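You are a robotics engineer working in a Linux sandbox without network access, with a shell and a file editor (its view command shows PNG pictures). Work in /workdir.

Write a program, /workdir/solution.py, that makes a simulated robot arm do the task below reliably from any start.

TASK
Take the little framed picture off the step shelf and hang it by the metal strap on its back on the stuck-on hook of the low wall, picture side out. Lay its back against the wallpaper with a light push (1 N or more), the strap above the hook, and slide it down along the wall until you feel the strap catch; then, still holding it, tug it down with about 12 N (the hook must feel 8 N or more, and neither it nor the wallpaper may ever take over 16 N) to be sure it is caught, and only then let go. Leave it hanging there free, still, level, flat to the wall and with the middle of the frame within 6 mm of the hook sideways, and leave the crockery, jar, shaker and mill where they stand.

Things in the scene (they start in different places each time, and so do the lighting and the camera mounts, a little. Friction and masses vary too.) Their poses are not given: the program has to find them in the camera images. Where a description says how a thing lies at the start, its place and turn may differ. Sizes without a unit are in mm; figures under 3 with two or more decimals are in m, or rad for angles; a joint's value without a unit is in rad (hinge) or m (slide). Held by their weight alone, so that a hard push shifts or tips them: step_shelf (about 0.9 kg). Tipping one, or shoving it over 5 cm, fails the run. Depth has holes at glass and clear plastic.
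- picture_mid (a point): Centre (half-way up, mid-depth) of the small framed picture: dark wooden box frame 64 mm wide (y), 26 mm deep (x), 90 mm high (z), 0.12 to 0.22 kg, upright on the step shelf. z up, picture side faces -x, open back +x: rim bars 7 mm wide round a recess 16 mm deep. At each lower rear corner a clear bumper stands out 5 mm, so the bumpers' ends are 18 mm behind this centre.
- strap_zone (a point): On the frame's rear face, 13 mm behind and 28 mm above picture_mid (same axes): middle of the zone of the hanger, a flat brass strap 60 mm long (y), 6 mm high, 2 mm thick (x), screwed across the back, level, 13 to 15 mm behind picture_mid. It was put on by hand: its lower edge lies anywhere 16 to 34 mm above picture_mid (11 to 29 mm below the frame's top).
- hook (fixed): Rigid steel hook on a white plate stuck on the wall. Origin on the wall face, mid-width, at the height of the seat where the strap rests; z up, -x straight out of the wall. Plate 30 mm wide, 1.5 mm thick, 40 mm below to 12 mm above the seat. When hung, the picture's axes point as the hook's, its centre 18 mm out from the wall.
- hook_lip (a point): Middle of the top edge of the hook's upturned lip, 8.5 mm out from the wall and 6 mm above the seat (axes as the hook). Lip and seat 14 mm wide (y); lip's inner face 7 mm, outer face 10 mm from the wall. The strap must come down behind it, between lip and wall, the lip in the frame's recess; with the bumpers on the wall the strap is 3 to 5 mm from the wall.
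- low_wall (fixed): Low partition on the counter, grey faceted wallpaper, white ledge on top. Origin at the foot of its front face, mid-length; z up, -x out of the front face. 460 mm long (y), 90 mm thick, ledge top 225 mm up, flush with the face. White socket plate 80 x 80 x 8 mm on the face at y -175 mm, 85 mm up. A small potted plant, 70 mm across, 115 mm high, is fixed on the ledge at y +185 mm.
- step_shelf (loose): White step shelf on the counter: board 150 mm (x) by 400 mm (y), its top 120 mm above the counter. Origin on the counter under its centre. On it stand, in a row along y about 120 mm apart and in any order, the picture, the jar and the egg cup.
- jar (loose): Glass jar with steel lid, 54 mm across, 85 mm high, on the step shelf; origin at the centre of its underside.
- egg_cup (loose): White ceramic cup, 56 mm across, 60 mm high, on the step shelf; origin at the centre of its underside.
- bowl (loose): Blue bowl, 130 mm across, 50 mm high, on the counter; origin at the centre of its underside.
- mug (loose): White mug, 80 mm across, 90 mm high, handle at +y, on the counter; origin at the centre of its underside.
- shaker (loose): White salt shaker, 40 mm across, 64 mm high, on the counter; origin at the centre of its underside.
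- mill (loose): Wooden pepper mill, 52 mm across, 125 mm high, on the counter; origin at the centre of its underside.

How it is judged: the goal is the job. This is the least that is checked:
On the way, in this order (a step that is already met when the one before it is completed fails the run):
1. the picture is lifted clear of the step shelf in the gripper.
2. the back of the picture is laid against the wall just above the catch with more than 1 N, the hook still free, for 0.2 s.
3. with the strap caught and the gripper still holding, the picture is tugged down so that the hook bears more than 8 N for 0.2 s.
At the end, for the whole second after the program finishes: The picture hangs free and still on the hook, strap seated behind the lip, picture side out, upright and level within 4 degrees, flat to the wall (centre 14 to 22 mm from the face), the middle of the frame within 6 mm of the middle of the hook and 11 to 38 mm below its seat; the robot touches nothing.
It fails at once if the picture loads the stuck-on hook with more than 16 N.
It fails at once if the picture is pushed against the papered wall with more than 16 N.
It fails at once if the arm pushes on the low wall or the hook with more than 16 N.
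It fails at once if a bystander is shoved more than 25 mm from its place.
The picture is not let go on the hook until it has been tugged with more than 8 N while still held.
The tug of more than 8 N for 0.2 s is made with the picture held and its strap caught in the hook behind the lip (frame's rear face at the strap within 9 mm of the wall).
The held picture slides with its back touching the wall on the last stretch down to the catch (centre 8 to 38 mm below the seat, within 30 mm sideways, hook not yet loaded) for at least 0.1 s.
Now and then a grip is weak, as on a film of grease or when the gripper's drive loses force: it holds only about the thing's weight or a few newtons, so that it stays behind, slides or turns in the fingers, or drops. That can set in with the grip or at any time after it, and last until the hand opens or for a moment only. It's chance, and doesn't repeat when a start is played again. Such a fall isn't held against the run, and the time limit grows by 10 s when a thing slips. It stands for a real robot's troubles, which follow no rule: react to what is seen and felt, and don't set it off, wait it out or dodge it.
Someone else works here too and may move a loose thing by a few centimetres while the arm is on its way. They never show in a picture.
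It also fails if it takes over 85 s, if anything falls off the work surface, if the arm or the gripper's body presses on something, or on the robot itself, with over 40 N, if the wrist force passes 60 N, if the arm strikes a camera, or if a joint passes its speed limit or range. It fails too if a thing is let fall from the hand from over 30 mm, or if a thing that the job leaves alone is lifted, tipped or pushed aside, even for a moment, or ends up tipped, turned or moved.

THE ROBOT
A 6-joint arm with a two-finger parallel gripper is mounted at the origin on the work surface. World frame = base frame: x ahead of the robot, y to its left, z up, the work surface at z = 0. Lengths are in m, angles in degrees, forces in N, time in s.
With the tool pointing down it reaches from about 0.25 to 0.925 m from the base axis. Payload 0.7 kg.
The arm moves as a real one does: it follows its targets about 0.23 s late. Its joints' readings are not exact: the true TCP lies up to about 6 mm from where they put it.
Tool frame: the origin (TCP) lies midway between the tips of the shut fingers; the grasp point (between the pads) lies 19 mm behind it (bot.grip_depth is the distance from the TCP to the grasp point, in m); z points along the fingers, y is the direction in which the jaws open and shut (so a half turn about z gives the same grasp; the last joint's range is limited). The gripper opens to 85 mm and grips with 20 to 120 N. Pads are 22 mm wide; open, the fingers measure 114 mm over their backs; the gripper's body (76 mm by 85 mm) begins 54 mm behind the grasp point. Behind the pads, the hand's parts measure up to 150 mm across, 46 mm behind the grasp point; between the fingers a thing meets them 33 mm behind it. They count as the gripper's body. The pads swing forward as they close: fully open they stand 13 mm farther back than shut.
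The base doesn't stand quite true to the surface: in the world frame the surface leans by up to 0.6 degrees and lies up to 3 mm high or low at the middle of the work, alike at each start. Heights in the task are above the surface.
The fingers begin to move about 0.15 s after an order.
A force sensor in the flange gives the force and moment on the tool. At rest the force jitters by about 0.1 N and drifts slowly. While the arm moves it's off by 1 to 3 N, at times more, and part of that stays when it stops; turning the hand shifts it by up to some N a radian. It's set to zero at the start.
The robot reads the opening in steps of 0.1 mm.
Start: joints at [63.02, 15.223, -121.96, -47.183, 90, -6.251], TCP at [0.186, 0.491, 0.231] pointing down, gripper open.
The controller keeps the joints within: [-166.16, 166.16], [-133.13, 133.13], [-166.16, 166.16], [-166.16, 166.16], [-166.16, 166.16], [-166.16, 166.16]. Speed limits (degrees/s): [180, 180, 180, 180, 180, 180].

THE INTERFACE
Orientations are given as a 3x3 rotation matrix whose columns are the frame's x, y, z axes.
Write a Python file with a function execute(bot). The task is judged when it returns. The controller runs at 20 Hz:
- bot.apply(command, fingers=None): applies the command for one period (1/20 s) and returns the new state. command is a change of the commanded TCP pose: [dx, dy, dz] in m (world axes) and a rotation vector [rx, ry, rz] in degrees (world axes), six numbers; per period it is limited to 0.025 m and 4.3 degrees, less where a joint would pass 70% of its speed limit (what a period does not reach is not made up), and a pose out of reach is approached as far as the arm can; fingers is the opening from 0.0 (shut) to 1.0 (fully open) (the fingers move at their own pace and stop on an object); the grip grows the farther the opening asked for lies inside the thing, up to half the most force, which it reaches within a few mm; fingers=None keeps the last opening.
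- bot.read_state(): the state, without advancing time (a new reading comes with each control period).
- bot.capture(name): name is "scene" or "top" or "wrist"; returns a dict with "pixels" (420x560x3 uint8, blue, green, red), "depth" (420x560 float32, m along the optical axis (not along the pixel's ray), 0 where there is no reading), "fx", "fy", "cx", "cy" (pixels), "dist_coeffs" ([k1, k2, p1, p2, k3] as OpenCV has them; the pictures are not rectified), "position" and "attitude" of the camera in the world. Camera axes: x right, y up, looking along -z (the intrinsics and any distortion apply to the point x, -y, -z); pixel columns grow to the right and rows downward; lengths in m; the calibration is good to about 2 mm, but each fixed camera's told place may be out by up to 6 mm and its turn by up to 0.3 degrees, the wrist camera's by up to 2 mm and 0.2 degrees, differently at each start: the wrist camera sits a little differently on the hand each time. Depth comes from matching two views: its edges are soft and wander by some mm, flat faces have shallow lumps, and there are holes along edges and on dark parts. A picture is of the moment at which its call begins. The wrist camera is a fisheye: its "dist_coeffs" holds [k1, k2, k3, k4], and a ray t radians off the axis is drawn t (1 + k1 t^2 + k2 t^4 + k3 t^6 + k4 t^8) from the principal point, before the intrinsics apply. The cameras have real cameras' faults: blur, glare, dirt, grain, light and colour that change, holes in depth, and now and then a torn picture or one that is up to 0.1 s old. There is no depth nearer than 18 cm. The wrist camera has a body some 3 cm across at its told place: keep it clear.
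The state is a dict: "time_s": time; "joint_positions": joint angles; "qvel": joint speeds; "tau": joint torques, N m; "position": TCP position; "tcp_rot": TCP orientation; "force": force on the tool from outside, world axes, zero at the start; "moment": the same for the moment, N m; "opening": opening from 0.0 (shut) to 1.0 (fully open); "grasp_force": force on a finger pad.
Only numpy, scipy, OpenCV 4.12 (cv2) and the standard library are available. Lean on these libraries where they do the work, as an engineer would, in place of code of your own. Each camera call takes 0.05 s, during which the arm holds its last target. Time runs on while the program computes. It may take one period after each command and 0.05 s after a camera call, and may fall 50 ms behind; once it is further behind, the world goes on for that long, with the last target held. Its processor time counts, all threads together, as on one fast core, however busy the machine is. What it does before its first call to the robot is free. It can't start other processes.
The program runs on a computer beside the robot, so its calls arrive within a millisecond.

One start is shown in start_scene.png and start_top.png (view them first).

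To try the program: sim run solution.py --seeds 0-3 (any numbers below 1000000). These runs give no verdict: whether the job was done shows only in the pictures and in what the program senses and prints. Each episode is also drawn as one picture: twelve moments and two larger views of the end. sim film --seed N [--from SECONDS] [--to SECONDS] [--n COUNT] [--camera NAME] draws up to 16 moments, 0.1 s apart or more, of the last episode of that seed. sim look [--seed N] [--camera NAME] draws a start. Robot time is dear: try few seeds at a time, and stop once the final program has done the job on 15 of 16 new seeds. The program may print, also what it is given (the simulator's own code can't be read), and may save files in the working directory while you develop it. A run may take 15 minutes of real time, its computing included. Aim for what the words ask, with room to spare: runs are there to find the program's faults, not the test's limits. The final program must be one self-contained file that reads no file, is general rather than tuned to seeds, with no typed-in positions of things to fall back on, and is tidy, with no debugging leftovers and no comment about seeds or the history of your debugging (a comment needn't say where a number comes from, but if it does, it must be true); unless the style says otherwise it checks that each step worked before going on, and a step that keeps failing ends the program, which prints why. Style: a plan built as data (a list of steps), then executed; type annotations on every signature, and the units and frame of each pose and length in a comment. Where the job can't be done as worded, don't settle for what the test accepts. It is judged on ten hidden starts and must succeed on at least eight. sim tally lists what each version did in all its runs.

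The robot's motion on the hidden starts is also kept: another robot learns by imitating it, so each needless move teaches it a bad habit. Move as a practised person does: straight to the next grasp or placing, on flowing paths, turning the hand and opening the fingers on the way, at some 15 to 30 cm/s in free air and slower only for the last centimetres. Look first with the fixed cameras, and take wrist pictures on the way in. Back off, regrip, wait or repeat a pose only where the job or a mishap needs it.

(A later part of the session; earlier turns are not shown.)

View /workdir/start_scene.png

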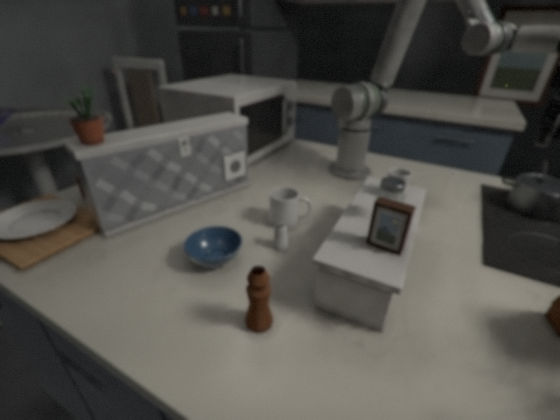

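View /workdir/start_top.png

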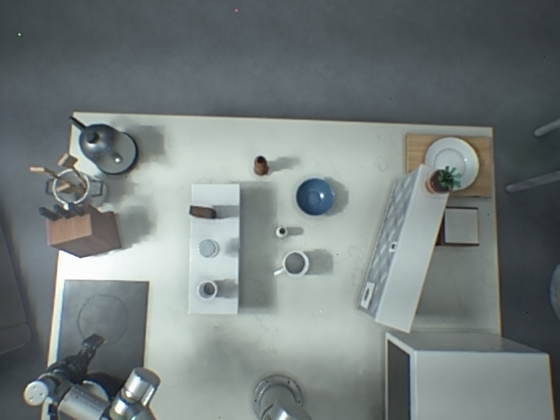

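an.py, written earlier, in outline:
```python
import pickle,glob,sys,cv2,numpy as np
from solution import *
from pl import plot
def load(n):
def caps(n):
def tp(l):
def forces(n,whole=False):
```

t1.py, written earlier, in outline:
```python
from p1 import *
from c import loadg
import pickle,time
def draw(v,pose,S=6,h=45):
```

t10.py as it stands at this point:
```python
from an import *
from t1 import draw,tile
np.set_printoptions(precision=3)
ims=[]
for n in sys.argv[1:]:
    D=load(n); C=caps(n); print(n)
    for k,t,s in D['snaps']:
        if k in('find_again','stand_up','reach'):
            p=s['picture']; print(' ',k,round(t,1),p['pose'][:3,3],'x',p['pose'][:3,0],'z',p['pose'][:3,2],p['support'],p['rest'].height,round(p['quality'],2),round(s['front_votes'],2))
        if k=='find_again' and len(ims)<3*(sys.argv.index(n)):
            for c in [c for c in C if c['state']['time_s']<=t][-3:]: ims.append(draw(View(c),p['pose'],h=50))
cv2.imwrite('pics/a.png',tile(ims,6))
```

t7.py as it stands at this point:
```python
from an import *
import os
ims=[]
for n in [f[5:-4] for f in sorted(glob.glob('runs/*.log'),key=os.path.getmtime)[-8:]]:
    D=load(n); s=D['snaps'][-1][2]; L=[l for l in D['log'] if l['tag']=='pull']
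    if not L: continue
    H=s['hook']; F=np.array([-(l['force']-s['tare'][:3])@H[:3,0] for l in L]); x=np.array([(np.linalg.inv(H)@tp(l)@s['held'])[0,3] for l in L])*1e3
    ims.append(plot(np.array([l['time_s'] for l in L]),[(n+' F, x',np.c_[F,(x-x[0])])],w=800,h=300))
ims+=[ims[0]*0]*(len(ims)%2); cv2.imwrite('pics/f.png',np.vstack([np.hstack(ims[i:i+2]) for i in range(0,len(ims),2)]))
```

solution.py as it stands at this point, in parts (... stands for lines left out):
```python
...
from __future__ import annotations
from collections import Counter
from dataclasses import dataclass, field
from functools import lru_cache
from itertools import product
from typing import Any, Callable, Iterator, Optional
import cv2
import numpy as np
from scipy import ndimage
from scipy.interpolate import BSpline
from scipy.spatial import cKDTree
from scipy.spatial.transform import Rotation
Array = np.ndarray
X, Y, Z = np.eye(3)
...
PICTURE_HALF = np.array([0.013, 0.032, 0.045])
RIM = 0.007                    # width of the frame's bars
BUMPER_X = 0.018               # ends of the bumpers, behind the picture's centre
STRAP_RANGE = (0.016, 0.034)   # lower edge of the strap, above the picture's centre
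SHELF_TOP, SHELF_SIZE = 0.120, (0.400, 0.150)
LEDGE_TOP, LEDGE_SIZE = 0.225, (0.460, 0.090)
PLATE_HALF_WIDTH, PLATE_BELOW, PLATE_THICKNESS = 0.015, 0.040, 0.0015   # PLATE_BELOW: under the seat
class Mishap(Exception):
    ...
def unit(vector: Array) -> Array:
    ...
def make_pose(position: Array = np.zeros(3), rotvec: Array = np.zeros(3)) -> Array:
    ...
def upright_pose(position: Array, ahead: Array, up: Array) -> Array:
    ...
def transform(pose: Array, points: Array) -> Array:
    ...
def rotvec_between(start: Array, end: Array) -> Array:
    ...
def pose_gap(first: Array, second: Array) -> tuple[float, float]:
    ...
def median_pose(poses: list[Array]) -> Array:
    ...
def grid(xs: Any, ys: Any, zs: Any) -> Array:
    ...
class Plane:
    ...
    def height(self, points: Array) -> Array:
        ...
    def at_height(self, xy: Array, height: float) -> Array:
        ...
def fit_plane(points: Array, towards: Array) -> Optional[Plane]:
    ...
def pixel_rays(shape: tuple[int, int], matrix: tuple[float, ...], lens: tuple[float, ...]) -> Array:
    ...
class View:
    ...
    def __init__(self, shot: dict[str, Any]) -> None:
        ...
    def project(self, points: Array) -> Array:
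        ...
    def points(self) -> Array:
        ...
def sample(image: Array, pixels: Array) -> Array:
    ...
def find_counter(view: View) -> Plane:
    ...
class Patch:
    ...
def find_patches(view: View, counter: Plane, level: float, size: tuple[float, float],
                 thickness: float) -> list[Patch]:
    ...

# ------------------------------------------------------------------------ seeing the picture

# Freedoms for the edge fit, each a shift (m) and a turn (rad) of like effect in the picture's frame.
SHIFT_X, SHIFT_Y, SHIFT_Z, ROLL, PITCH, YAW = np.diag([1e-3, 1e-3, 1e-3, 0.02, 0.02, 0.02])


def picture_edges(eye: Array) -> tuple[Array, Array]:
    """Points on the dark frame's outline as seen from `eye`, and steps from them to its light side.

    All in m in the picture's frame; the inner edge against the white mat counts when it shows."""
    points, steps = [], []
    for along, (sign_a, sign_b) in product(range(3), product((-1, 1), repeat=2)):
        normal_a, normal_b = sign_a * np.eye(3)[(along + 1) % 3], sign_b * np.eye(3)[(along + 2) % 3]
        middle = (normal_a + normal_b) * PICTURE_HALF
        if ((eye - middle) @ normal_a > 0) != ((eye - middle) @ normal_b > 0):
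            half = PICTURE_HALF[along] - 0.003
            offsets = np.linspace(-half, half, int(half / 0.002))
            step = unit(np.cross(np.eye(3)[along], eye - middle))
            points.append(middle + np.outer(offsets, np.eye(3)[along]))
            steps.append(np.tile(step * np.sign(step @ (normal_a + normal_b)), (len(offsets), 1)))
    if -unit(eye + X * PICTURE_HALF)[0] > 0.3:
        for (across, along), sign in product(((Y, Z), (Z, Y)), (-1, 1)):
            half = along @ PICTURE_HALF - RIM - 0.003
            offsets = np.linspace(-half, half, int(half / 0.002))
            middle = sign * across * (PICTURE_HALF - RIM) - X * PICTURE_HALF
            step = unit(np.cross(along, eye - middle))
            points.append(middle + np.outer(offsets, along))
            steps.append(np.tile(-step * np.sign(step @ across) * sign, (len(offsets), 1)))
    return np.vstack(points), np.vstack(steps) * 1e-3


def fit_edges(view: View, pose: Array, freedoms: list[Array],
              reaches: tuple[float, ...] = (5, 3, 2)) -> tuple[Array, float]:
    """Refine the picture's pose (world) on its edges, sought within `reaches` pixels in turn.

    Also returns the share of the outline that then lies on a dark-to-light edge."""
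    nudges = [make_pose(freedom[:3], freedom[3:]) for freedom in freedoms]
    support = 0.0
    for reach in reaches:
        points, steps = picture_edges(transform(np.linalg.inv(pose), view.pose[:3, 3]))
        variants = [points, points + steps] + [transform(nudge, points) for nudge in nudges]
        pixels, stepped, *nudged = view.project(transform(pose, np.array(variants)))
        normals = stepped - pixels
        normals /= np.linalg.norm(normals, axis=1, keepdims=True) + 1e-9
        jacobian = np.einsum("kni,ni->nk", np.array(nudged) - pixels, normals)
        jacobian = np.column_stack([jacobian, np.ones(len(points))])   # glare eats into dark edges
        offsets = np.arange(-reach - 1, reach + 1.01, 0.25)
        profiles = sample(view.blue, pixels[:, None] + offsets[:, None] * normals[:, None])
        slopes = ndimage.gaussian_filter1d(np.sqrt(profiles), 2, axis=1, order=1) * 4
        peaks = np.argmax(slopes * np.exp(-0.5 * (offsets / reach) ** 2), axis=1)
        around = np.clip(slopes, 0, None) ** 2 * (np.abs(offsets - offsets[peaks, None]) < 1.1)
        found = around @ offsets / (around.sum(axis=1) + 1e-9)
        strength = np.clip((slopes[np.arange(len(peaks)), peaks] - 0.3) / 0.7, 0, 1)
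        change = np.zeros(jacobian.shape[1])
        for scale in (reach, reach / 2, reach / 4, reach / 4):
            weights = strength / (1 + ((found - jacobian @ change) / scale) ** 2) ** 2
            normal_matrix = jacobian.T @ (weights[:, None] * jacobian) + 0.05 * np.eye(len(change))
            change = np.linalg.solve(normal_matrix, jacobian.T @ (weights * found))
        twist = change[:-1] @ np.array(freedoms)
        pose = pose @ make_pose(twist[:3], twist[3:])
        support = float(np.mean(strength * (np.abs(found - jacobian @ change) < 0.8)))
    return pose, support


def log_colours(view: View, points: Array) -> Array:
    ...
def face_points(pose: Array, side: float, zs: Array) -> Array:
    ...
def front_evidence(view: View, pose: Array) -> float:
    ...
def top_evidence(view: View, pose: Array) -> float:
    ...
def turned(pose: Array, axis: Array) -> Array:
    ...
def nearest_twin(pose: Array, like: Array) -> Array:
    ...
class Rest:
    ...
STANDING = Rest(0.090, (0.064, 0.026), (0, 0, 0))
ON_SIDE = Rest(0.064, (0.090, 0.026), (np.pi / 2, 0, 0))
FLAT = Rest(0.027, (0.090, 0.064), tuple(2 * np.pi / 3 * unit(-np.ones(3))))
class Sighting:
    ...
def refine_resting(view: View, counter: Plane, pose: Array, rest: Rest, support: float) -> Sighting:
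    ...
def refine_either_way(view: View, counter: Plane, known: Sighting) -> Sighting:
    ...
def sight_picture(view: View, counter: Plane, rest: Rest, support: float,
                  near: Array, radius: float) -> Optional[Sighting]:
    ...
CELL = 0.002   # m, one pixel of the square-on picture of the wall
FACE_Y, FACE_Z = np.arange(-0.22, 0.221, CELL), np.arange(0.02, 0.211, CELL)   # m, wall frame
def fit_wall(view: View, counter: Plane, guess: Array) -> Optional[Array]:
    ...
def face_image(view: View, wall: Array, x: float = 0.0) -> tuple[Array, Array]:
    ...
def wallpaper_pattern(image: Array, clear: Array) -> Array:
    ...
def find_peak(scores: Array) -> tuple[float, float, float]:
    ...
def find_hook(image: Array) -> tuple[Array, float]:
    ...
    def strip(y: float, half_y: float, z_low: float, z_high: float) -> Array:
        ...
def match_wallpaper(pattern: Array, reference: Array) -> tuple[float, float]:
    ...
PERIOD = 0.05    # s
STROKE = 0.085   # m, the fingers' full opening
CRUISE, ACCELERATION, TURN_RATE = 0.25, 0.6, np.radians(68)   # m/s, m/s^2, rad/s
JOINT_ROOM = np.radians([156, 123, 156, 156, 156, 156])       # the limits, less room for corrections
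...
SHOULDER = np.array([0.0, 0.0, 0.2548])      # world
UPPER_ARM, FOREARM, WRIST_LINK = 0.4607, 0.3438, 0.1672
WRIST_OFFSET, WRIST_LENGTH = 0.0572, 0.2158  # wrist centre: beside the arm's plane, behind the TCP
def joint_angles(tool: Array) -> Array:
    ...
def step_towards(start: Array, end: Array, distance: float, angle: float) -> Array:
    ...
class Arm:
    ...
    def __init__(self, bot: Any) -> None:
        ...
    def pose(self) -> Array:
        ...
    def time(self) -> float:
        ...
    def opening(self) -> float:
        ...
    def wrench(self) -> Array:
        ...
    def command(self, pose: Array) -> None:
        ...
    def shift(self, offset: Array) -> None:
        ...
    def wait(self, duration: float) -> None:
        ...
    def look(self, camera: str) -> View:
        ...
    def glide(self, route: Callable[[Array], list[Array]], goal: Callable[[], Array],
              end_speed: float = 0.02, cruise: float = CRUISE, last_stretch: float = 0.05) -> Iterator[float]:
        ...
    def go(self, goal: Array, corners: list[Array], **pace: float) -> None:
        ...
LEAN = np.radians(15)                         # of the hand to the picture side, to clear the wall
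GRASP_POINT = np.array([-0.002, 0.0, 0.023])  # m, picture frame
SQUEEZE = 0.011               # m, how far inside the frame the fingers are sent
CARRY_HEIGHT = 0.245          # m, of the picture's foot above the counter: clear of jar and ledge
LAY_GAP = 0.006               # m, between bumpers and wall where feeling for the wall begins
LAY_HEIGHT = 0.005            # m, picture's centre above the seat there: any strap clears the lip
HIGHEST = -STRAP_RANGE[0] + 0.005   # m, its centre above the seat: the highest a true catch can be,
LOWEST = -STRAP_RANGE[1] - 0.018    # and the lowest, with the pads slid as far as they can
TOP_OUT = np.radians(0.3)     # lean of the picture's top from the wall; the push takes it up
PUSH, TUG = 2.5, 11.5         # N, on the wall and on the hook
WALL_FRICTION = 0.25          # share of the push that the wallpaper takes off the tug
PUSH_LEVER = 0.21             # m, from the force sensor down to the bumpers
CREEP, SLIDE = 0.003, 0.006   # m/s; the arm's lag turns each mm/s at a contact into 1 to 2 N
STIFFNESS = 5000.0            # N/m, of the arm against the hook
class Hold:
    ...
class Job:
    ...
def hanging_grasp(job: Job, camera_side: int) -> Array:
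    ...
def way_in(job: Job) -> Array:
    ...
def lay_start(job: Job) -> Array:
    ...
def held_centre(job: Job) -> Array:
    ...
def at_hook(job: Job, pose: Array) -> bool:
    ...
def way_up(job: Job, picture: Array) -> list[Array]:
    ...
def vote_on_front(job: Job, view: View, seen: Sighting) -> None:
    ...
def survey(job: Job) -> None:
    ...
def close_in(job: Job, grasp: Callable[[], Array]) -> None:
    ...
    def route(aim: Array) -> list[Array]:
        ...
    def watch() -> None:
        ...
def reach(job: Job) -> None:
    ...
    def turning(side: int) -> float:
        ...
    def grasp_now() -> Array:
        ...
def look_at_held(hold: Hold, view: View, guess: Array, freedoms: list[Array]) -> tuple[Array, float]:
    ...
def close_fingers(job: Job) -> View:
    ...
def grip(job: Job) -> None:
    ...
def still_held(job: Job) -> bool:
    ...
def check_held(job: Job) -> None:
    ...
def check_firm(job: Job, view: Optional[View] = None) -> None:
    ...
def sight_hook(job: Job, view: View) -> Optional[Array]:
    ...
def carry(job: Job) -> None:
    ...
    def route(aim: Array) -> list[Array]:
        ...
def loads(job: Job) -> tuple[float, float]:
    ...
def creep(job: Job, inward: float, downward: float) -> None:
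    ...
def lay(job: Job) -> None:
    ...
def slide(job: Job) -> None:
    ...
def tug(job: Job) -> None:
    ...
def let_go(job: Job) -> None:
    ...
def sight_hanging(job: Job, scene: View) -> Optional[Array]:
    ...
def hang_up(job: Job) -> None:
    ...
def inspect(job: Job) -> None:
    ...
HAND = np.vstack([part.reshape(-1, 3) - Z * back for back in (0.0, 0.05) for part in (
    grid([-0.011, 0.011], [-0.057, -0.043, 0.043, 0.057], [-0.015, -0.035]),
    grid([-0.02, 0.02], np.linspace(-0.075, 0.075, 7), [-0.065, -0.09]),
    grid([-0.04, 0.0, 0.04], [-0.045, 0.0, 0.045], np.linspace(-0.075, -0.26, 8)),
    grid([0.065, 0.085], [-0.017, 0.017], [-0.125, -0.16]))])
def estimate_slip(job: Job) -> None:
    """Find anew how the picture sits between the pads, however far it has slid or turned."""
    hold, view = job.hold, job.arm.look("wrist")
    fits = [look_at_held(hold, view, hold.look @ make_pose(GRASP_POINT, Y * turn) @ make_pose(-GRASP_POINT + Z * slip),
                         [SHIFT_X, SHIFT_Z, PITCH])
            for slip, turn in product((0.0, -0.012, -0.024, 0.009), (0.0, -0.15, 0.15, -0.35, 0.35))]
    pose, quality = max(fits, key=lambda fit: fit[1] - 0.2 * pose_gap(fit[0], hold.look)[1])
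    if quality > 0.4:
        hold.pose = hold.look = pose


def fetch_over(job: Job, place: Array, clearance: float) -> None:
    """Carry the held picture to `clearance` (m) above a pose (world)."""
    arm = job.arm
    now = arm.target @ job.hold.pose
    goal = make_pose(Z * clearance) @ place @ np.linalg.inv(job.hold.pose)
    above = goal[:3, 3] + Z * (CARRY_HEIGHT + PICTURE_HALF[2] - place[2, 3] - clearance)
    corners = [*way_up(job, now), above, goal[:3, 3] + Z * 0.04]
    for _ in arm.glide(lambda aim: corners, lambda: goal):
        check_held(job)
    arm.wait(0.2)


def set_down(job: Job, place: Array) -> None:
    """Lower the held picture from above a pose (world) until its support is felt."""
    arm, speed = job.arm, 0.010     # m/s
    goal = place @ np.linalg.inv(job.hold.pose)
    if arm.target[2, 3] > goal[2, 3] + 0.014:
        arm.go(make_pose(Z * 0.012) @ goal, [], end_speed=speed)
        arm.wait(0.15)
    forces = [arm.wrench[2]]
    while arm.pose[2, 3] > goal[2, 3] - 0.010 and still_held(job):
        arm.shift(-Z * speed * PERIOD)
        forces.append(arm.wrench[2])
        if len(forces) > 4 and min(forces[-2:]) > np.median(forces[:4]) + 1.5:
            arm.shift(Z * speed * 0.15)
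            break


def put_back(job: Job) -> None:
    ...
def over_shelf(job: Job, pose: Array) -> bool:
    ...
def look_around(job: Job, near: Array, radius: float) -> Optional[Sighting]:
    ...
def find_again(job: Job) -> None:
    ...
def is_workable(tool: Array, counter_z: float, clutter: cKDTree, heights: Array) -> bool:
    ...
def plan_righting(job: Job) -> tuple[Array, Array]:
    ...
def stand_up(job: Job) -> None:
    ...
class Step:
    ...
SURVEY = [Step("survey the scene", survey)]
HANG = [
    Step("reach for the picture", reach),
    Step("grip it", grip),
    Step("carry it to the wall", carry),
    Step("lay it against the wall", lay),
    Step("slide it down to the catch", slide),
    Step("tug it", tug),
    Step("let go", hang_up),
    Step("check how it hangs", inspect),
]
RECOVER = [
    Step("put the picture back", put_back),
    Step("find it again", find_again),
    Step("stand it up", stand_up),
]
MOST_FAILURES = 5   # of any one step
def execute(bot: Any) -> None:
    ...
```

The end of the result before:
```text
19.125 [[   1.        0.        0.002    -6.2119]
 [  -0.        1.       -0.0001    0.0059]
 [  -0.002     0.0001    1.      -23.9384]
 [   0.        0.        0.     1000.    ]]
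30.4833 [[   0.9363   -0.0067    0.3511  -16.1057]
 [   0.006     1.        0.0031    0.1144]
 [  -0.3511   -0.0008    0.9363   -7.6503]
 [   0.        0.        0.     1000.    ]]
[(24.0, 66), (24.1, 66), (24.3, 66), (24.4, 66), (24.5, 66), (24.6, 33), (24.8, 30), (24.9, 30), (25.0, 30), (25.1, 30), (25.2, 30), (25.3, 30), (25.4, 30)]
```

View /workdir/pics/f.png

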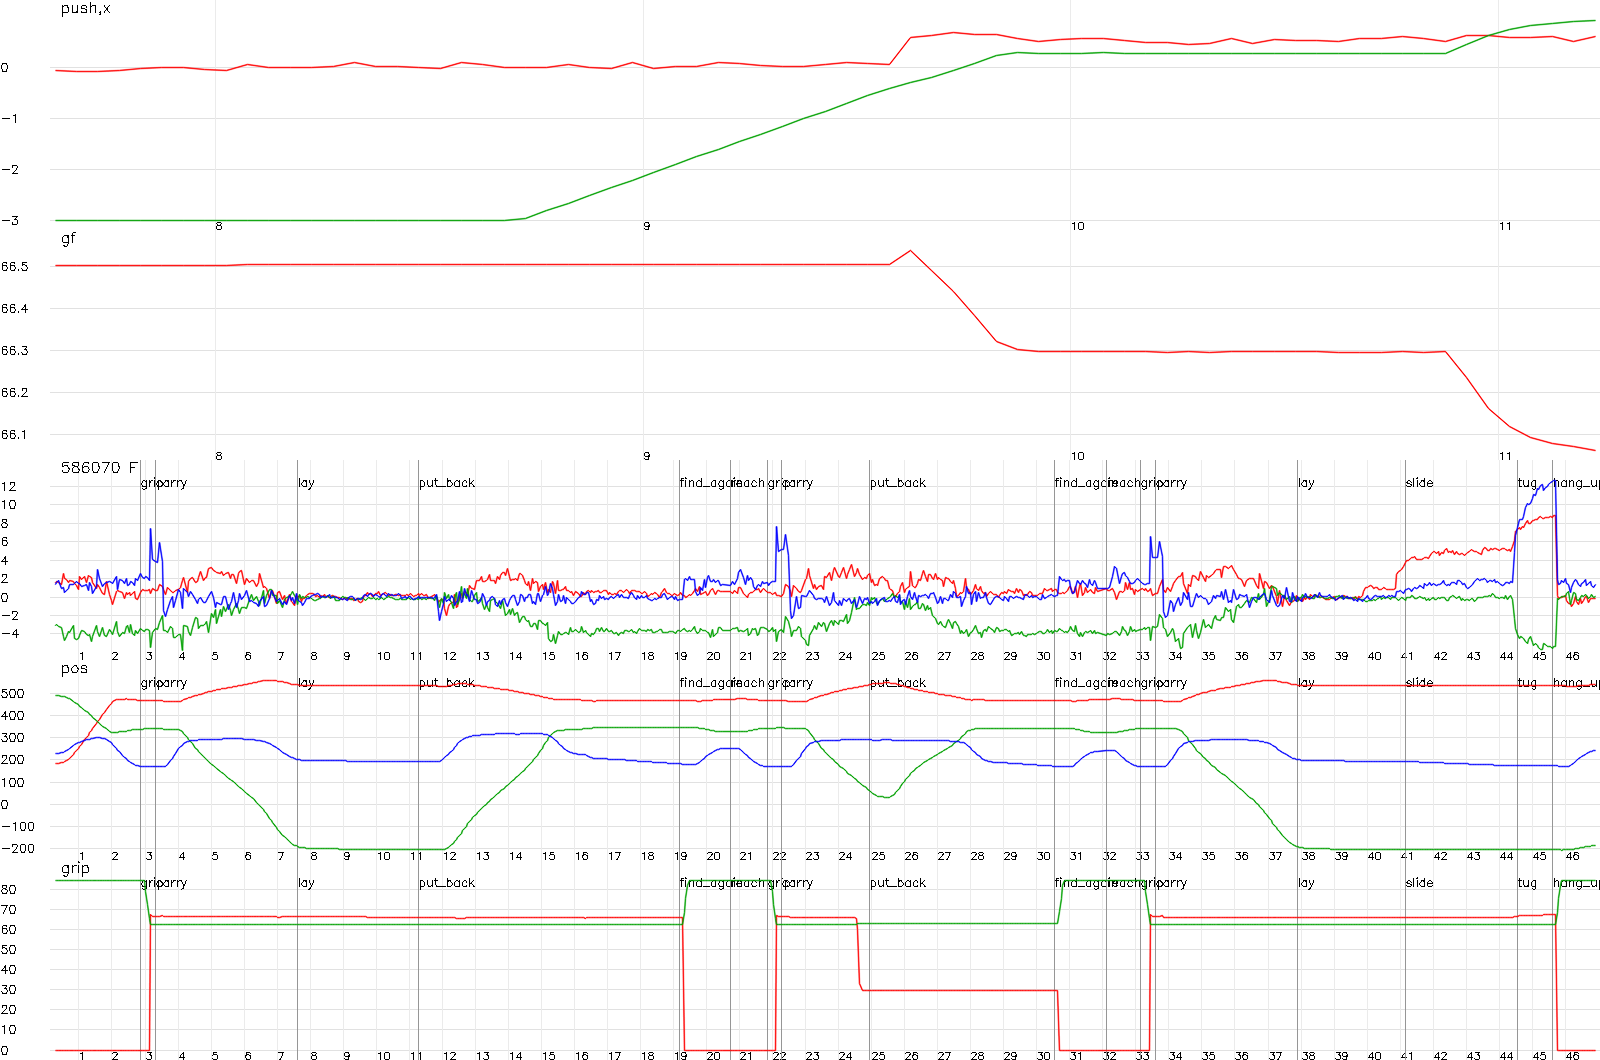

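```bash
cd /workdir; cat > t16.py <<'E'
from an import *
from t1 import draw,tile
ims=[]
for n in sys.argv[1:]:
  D=load(n); G=[(t,s) for k,t,s in D['snaps'] if k=='grip']
  for c in caps(n):
    if c['tag']!='put_back': continue
    h=Hold(**{k:v for k,v in [s for t,s in G if t<c['state']['time_s']][-1]['hold'].items()}); v=View(c)
    fits=[look_at_held(h,v,h.look@make_pose(GRASP_POINT,Y*tu)@make_pose(-GRASP_POINT+Z*sl),[SHIFT_X,SHIFT_Z,PITCH]) for sl,tu in product((0,-.012,-.024,.009),(0,-.15,.15,-.35,.35))]
    b=max(fits,key=lambda f:f[1]-.2*pose_gap(f[0],h.look)[1])
    for p,q in (fits[0],b):
        d=np.linalg.inv(h.look)@p; g=transform(d,GRASP_POINT)-GRASP_POINT
        ims.append(cv2.putText(draw(v,v.pose@np.linalg.inv(h.camera)@p),f'{q:.2f} x{g[0]*1e3:.0f} z{g[2]*1e3:.0f} p{np.degrees(rotvec_between(np.eye(4),d))[1]:.0f}',(5,20),0,.6,(0,0,255),2))
cv2.imwrite('pics/a.png',tile(ims,6))
E
python3 t16.py 586070 532413 755176 761413 754407 767164
```

View /workdir/pics/a.png

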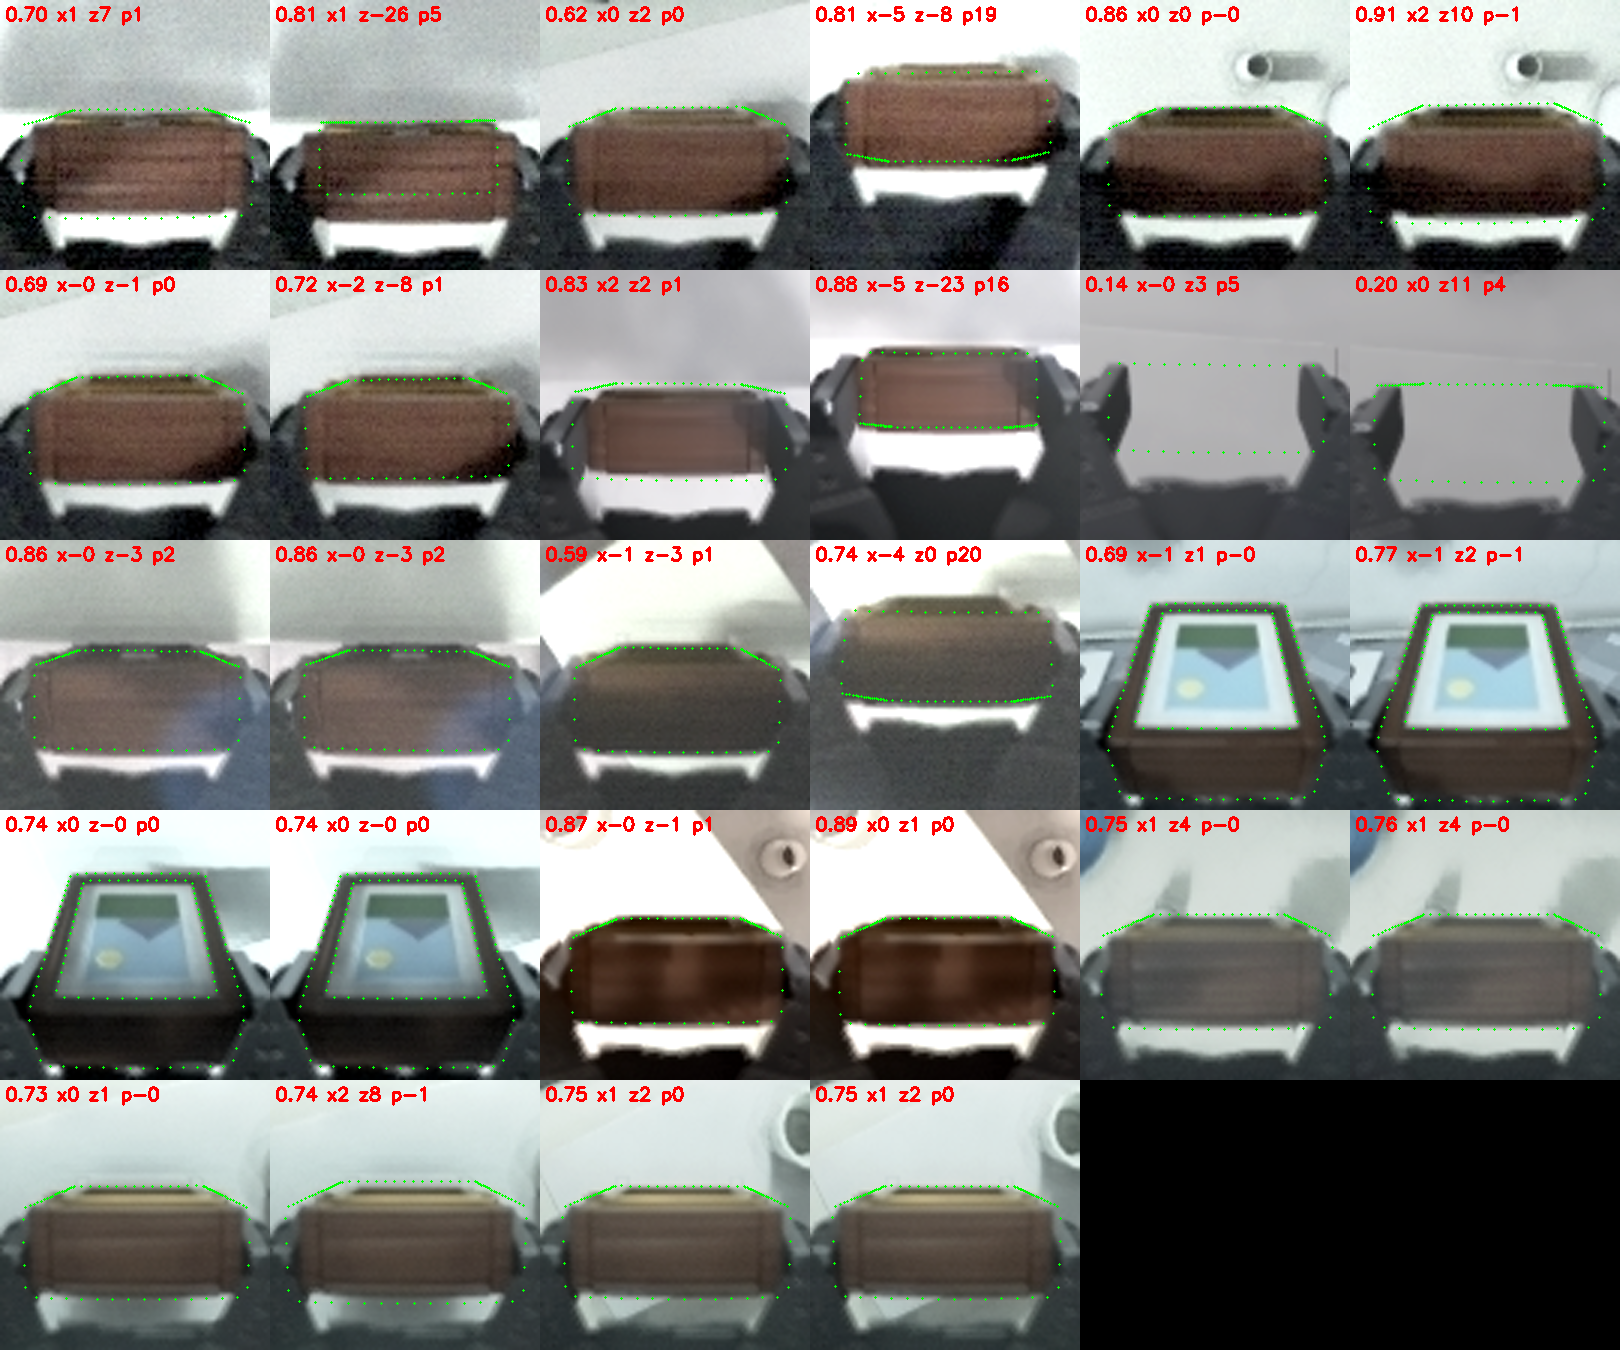

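```bash
cd /workdir; cp solution.py old.py; python3 - <<'E'
s=open('p1.py').read()
a=s.index('def picture_edges'); b=s.index('def fit_edges')
s=s[:a]+'''def picture_edges(eye: Array) -> tuple[Array, Array]:
    """Points on the dark frame's outline as seen from `eye`, and steps from them to its light side.

    All in m in the picture's frame; the inner edge against the white mat counts when it shows."""
    axes, edges = np.eye(3), []     # middle, direction, half length, light side
    for along, sign_a, sign_b in product(range(3), (-1, 1), (-1, 1)):
        face_a, face_b = sign_a * axes[along - 1], sign_b * axes[along - 2]
        middle = (face_a + face_b) * PICTURE_HALF
        if ((eye - middle) @ face_a > 0) != ((eye - middle) @ face_b > 0):
            edges.append((middle, axes[along], PICTURE_HALF[along], face_a + face_b))
    if unit(eye + X * PICTURE_HALF)[0] < -0.3:
        for (across, along), sign in product(((Y, Z), (Z, Y)), (-1, 1)):
            middle = sign * across * (PICTURE_HALF - RIM) - X * PICTURE_HALF
            edges.append((middle, along, along @ PICTURE_HALF - RIM, -sign * across))
    points, steps = [], []
    for middle, along, half, light in edges:
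        step = np.cross(along, unit(eye - middle))      # shorter as the edge is foreshortened
        offsets = np.linspace(0.003 - half, half - 0.003, int(half * np.linalg.norm(step) / 0.0015) + 1)
        points.append(middle + np.outer(offsets, along))
        steps.append(np.tile(1e-3 * unit(step) * np.sign(step @ light), (len(offsets), 1)))
    return np.vstack(points), np.vstack(steps)


'''+s[b:]
s=s.replace('''            normal_matrix = jacobian.T @ (weights[:, None] * jacobian) + 0.05 * np.eye(len(change))
            change = np.linalg.solve(normal_matrix, jacobian.T @ (weights * found))
''','''            change = np.linalg.solve(jacobian.T @ (weights[:, None] * jacobian) + damping,
                                     jacobian.T @ (weights * found))
''').replace("    support = 0.0\n","    damping, support = np.diag([0.05] * len(freedoms) + [12.0]), 0.0\n")
s=s.replace("        twist = change[:-1]","        change[-1] = np.clip(change[-1], -1, 1)\n        twist = change[:-1]")
open('p1.py','w').write(s)
s=open('p4.py').read()
a=s.index('    fits = [look_at_held(hold, view, hold.look @'); b=s.index('def fetch_over')
s=s[:a]+'''    guesses = [hold.look @ make_pose(GRASP_POINT, Y * turn) @ make_pose(Z * slip - GRASP_POINT)
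               for slip, turn in product((0.0, -0.008, -0.016, -0.024, 0.008), (0.0, -0.1, 0.1))]
    fits = [look_at_held(hold, view, guess, [SHIFT_X, SHIFT_Z, PITCH]) for guess in guesses]
    pose, quality = max(fits, key=lambda fit: fit[1] - np.dot(pose_gap(fit[0], hold.look), (5.0, 0.8)))
    if quality > 0.4:     # of fits that are about as good, the one with the least slip
        hold.pose = pose


'''+s[b:]
s=s.replace('''def set_down(job: Job, place: Array) -> None:
    """Lower the held picture from above a pose (world) until its support is felt."""''','''def set_down(job: Job, place: Array) -> None:
    """Lower the held picture from above a pose (world) until its support is felt."""''')
s=s.replace('''    forces = [arm.wrench[2]]
    while arm.pose[2, 3] > goal[2, 3] - 0.010 and''','''    lowest = min(goal[2, 3], (place @ np.linalg.inv(job.hold.look))[2, 3]) - 0.010     # m, slid or not
    forces = [arm.wrench[2]]
    while arm.pose[2, 3] > lowest and''')
open('p4.py','w').write(s)
E
cat p1.py p2.py p3.py p4.py > solution.py
sed -i 's/product((0,-.012,-.024,.009),(0,-.15,.15,-.35,.35))/product((0,-.008,-.016,-.024,.008),(0,-.1,.1))/; s/f\[1\]-.2\*pose_gap(f\[0\],h.look)\[1\]/f[1]-np.dot(pose_gap(f[0],h.look),(5,.8))/' t16.py; python3 t16.py 586070 532413 755176 761413 754407 767164
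cat > t17.py <<'E'
from an import *
import old, solution
for f in sorted(glob.glob('runs/*.log')):
    n=f[5:-4]; D=load(n); ks=[k for k,_,_ in D['snaps']]
    if ks[:5]!=['survey','reach','grip','carry','lay'] or not D['snaps'][2][2].get('hold'): continue
    h=Hold(**D['snaps'][2][2]['hold']); C=[c for c in caps(n) if c['state']['time_s']<D['snaps'][3][1]]; out=[]
    p=D['snaps'][1][2]['picture']['pose']; st=View([c for c in C if c['tag']=='reach'][-1])
    for M in (old,solution):
        V=[View(c) for c in C if c['tag'] in('grip','carry')]; lk,q0=M.look_at_held(h,V[0],h.pose,[SHIFT_X,SHIFT_Y,SHIFT_Z,PITCH,YAW]); r=[]
        for v in V[1:]:
            a,q=M.look_at_held(h,v,lk,[SHIFT_X,SHIFT_Z,PITCH]); g=pose_gap(a,lk); r.append([g[0]*1e3,np.degrees(g[1]),q])
        r=np.array(r); d=np.linalg.inv(h.pose)@lk; e=M.refine_resting(st,find_counter(st),p,STANDING,.12)
        out.append('q0 %.2f y %4.1f yaw %4.1f max %.1f %.1f q %.2f  static q %.2f dx %4.1f'%(q0,d[1,3]*1e3,np.degrees(rotvec_between(np.eye(4),d))[2],r[:,0].max(),r[:,1].max(),r[:,2].min(),e.quality,(np.linalg.inv(p)@e.pose)[0,3]*1e3))
    print(n,'%2d'%np.sign(h.pose[0,0]),' | '.join(out))
E
python3 t17.py | sort -k2,2
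```

View /workdir/pics/a.png

```text
23005_511284  1 q0 0.69 y  0.0 yaw -0.1 max 2.7 0.5 q 0.68  static q 0.72 dx  0.0 | q0 0.72 y -0.1 yaw -0.1 max 1.9 0.4 q 0.65  static q 0.85 dx -0.1
23810_532413  1 q0 0.77 y -0.1 yaw -0.1 max 2.3 1.5 q 0.63  static q 0.77 dx  0.0 | q0 0.71 y  0.6 yaw -0.0 max 1.6 0.5 q 0.63  static q 0.93 dx  0.0
23883_755176  1 q0 0.63 y  0.3 yaw -0.1 max 3.9 3.2 q 0.21  static q 0.77 dx -0.0 | q0 0.59 y  0.0 yaw  0.3 max 5.2 0.9 q 0.13  static q 0.90 dx  0.1
24050_739191  1 q0 0.89 y -0.0 yaw  0.0 max 4.3 4.5 q 0.48  static q 0.91 dx -0.0 | q0 0.75 y  1.4 yaw  0.4 max 2.3 0.4 q 0.66  static q 0.96 dx -0.1
24094_704150  1 q0 0.83 y -0.1 yaw -0.1 max 3.4 1.4 q 0.74  static q 0.95 dx -0.0 | q0 0.74 y  0.1 yaw -0.3 max 2.6 0.8 q 0.71  static q 0.91 dx -0.1
24098_718367  1 q0 0.76 y -0.1 yaw -0.0 max 2.1 0.7 q 0.62  static q 0.84 dx  0.1 | q0 0.77 y -1.0 yaw -0.2 max 3.5 0.5 q 0.70  static q 0.95 dx  0.1
24115_586070  1 q0 0.71 y  0.3 yaw -0.1 max 6.1 0.7 q 0.58  static q 0.76 dx -0.0 | q0 0.75 y  0.4 yaw -0.1 max 4.2 1.9 q 0.70  static q 0.92 dx -0.2
24129_527382  1 q0 0.91 y  0.0 yaw  0.0 max 4.0 1.9 q 0.79  static q 0.86 dx -0.1 | q0 0.76 y  0.2 yaw -0.2 max 3.0 0.9 q 0.66  static q 0.79 dx  0.3
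23006_748241 -1 q0 0.75 y -0.0 yaw -0.0 max 1.4 0.6 q 0.69  static q 0.89 dx -0.0 | q0 0.74 y -0.0 yaw -0.1 max 1.4 0.6 q 0.67  static q 0.87 dx -0.1
23007_621330 -1 q0 0.73 y  0.0 yaw  0.0 max 0.9 0.2 q 0.69  static q 0.99 dx -0.0 | q0 0.70 y  0.0 yaw  0.3 max 0.6 0.3 q 0.67  static q 0.99 dx -0.0
23007_788213 -1 q0 0.78 y  0.0 yaw -0.0 max 1.4 0.9 q 0.72  static q 1.00 dx -0.0 | q0 0.75 y  0.0 yaw  0.1 max 1.3 0.9 q 0.69  static q 1.00 dx -0.0
23131_532030 -1 q0 0.79 y  0.0 yaw -0.0 max 0.7 0.8 q 0.75  static q 0.99 dx -0.1 | q0 0.77 y  0.0 yaw -0.0 max 0.7 1.1 q 0.73  static q 1.00 dx -0.0
23773_803370 -1 q0 0.80 y -0.0 yaw -0.0 max 0.6 0.3 q 0.72  static q 0.99 dx  0.2 | q0 0.77 y  0.0 yaw  0.1 max 0.6 0.4 q 0.68  static q 0.99 dx  0.3
23944_794081 -1 q0 0.70 y -0.0 yaw -0.0 max 2.4 1.6 q 0.69  static q 0.96 dx -0.0 | q0 0.65 y -0.0 yaw  0.1 max 2.3 1.3 q 0.67  static q 0.93 dx -0.1
24051_685217 -1 q0 0.76 y -0.0 yaw -0.0 max 1.1 0.6 q 0.67  static q 1.00 dx -0.0 | q0 0.74 y -0.0 yaw  0.1 max 1.2 0.7 q 0.63  static q 0.99 dx -0.0
24053_555365 -1 q0 0.69 y  0.0 yaw -0.0 max 1.2 0.5 q 0.62  static q 0.86 dx -0.0 | q0 0.67 y -0.0 yaw -0.2 max 1.0 0.4 q 0.62  static q 0.83 dx -0.0
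24089_546334 -1 q0 0.80 y -0.0 yaw -0.0 max 0.7 0.3 q 0.75  static q 0.99 dx -0.1 | q0 0.77 y -0.0 yaw  0.0 max 0.7 0.3 q 0.75  static q 0.99 dx -0.0
```

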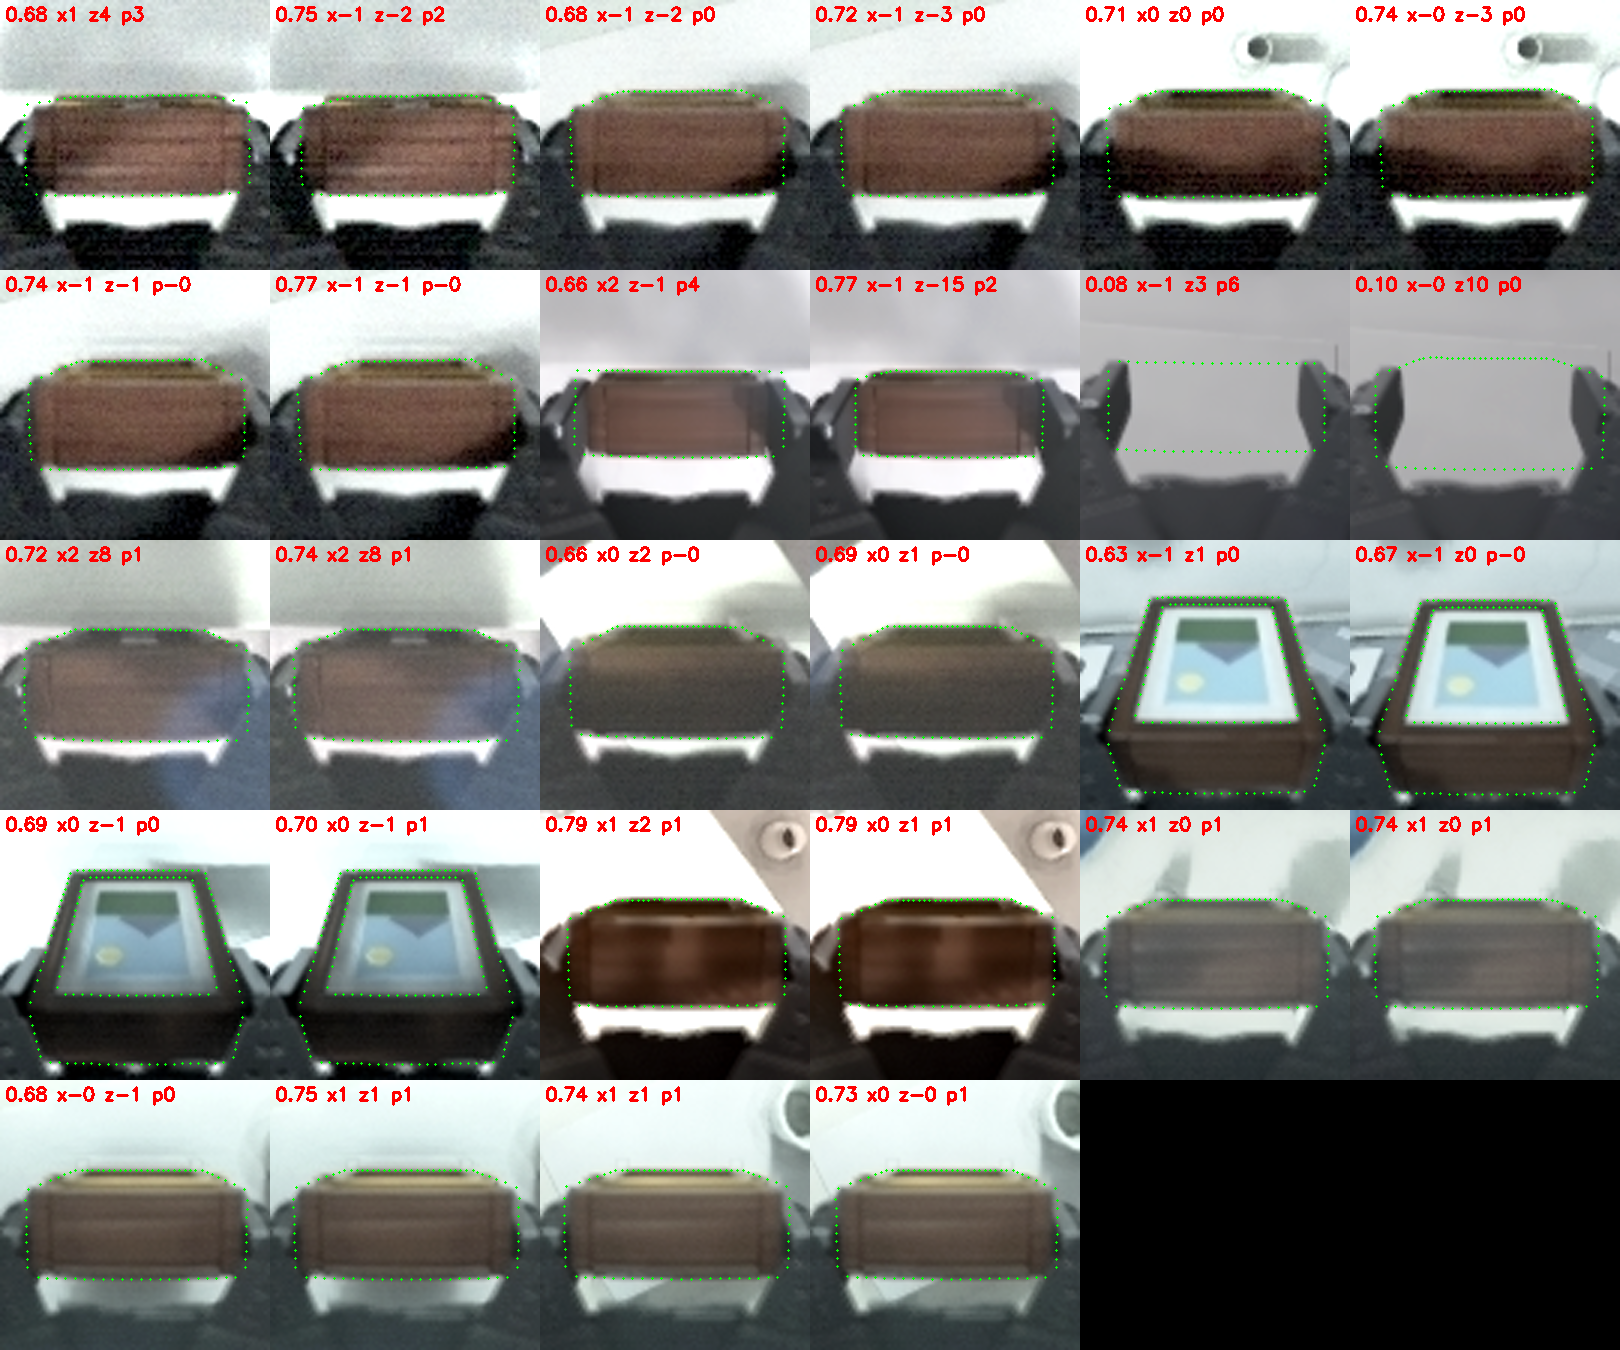

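```bash
cd /workdir; cat > t18.py <<'E'
from an import *
for f in sorted(glob.glob('runs/*.log'))[12:]:
    n=f[5:-4]; D=load(n); t=D['snaps'][1][1]; p=D['snaps'][1][2]['picture']['pose']; k=Sighting(p,STANDING,.12,1); o=[]; end=[l for l in D['log'] if l['time_s']<=t][-1]['target']
    for c in [c for c in caps(n) if c['tag']=='reach' and c['state']['time_s']<=t][-7:]:
        v=View(c); cn=find_counter(v); s=sight_picture(v,cn,STANDING,.12,p[:3,3],.075); d=pose_gap(v.pose,p)[0]; e=refine_either_way(v,cn,k)
        l=[l for l in D['log'] if l['time_s']>c['state']['time_s']][0]['target']
        o.append('%3d:%s%.1f'%(pose_gap(l,end)[0]*1e3,'D' if s and d<.36 else 'e' if d<.26 and e.quality>.6 else '-',e.quality))
    print(n,' '.join(o))
E
python3 t18.py
```

```text
23005_511284 205:D1.0 177:D1.0 151:D1.0 115:D1.0  65:D1.0  31:D1.0   0:e0.9
23006_748241 256:-0.7 186:D0.9 129:D0.9 108:D0.5  73:D1.0  36:D1.0   0:e1.0
23007_621330 274:-0.9 203:-1.0 143:D0.9 108:D0.9  67:D1.0  32:D1.0   0:e1.0
23007_788213 236:-0.8 173:D0.7 130:D0.8  95:D1.0  53:D1.0  23:D1.0   0:e1.0
23127_511284 249:-1.0 204:D1.0 152:D1.0 119:D1.0  76:D1.0  39:D1.0   0:e0.8
23131_532030 178:D1.0 145:D1.0 117:D1.0 101:D1.0  79:D1.0  42:D1.0   0:e1.0
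23136_816363 195:-0.3 135:-0.7 108:-0.8  71:D0.9  54:D1.0  23:e0.8   0:e0.9
23150_748241 256:-0.9 186:D0.9 128:D0.9 108:D0.8  73:D1.0  37:D1.0   0:e1.0
23291_642071 258:-0.8 188:D1.0 132:D0.9 110:D0.9  76:D1.0  39:D1.0   0:e1.0
23303_761413 260:-0.5 204:-0.8 153:D1.0 122:D1.0  86:D0.9  46:D1.0   0:e1.0
23316_754407 298:-1.0 225:-0.9 158:D1.0 111:D1.0  69:D1.0  34:D1.0   0:e1.0
23338_767164 216:-0.5 161:-0.4 134:-0.8 112:D0.8  76:D0.8  39:D0.8   0:e0.9
23576_480123 268:-1.0 198:D1.0 137:D0.9 114:D0.7  85:D0.8  45:D1.0   0:e0.9
23579_661275 232:D1.0 172:D1.0 137:D1.0  98:D0.9  56:D1.0  25:D0.9   0:e0.9
23580_656442 231:-0.9 178:D1.0 132:D1.0 111:D0.9  76:D0.8  39:D0.9   0:e0.8
23657_513093 201:D1.0 149:D0.5 123:D1.0 104:D1.0  63:D0.9  30:D1.0   0:e0.9
23773_803370 292:-0.4 221:-0.6 158:D0.8 119:D0.8  83:D1.0  44:D1.0   0:e1.0
23810_532413 243:-0.8 177:D0.9 141:D0.8 117:D0.9  83:D1.0  44:D0.9   0:e0.9
23883_755176 259:-1.0 195:D0.8 148:D0.7 110:D0.9  66:D1.0  31:D1.0   0:e0.9
23944_794081 179:-0.3 145:-0.8 119:-0.2  96:D0.9  54:D0.9  23:D1.0   0:e1.0
24050_739191 199:-1.0 152:D1.0 126:D1.0  89:D0.9  48:D1.0  20:D1.0   0:e1.0
24051_685217 262:-0.7 193:-0.7 157:-0.8 123:D0.9  75:D1.0  38:D1.0   0:e1.0
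24053_555365 225:-1.0 162:D0.8 129:D0.7 106:D0.7  68:D0.9  34:D1.0   0:e0.8
24089_546334 183:D1.0 155:D1.0 127:D1.0  90:D0.9  49:D1.0  20:D1.0   0:e1.0
24094_704150 205:-0.9 159:D1.0 126:D1.0  94:D0.9  53:D1.0  23:D1.0   0:e0.9
24098_718367 227:-0.8 164:D0.7 132:D0.8 105:D0.9  64:D0.8  32:D1.0   0:e0.9
24115_586070 205:D0.9 150:D0.7 125:-0.7  97:D0.9  55:D1.0  24:D1.0   0:e0.9
24129_527382 192:D0.9 164:D1.0 135:D0.8  95:D0.7  53:D0.8  23:D0.9   0:e0.8
```

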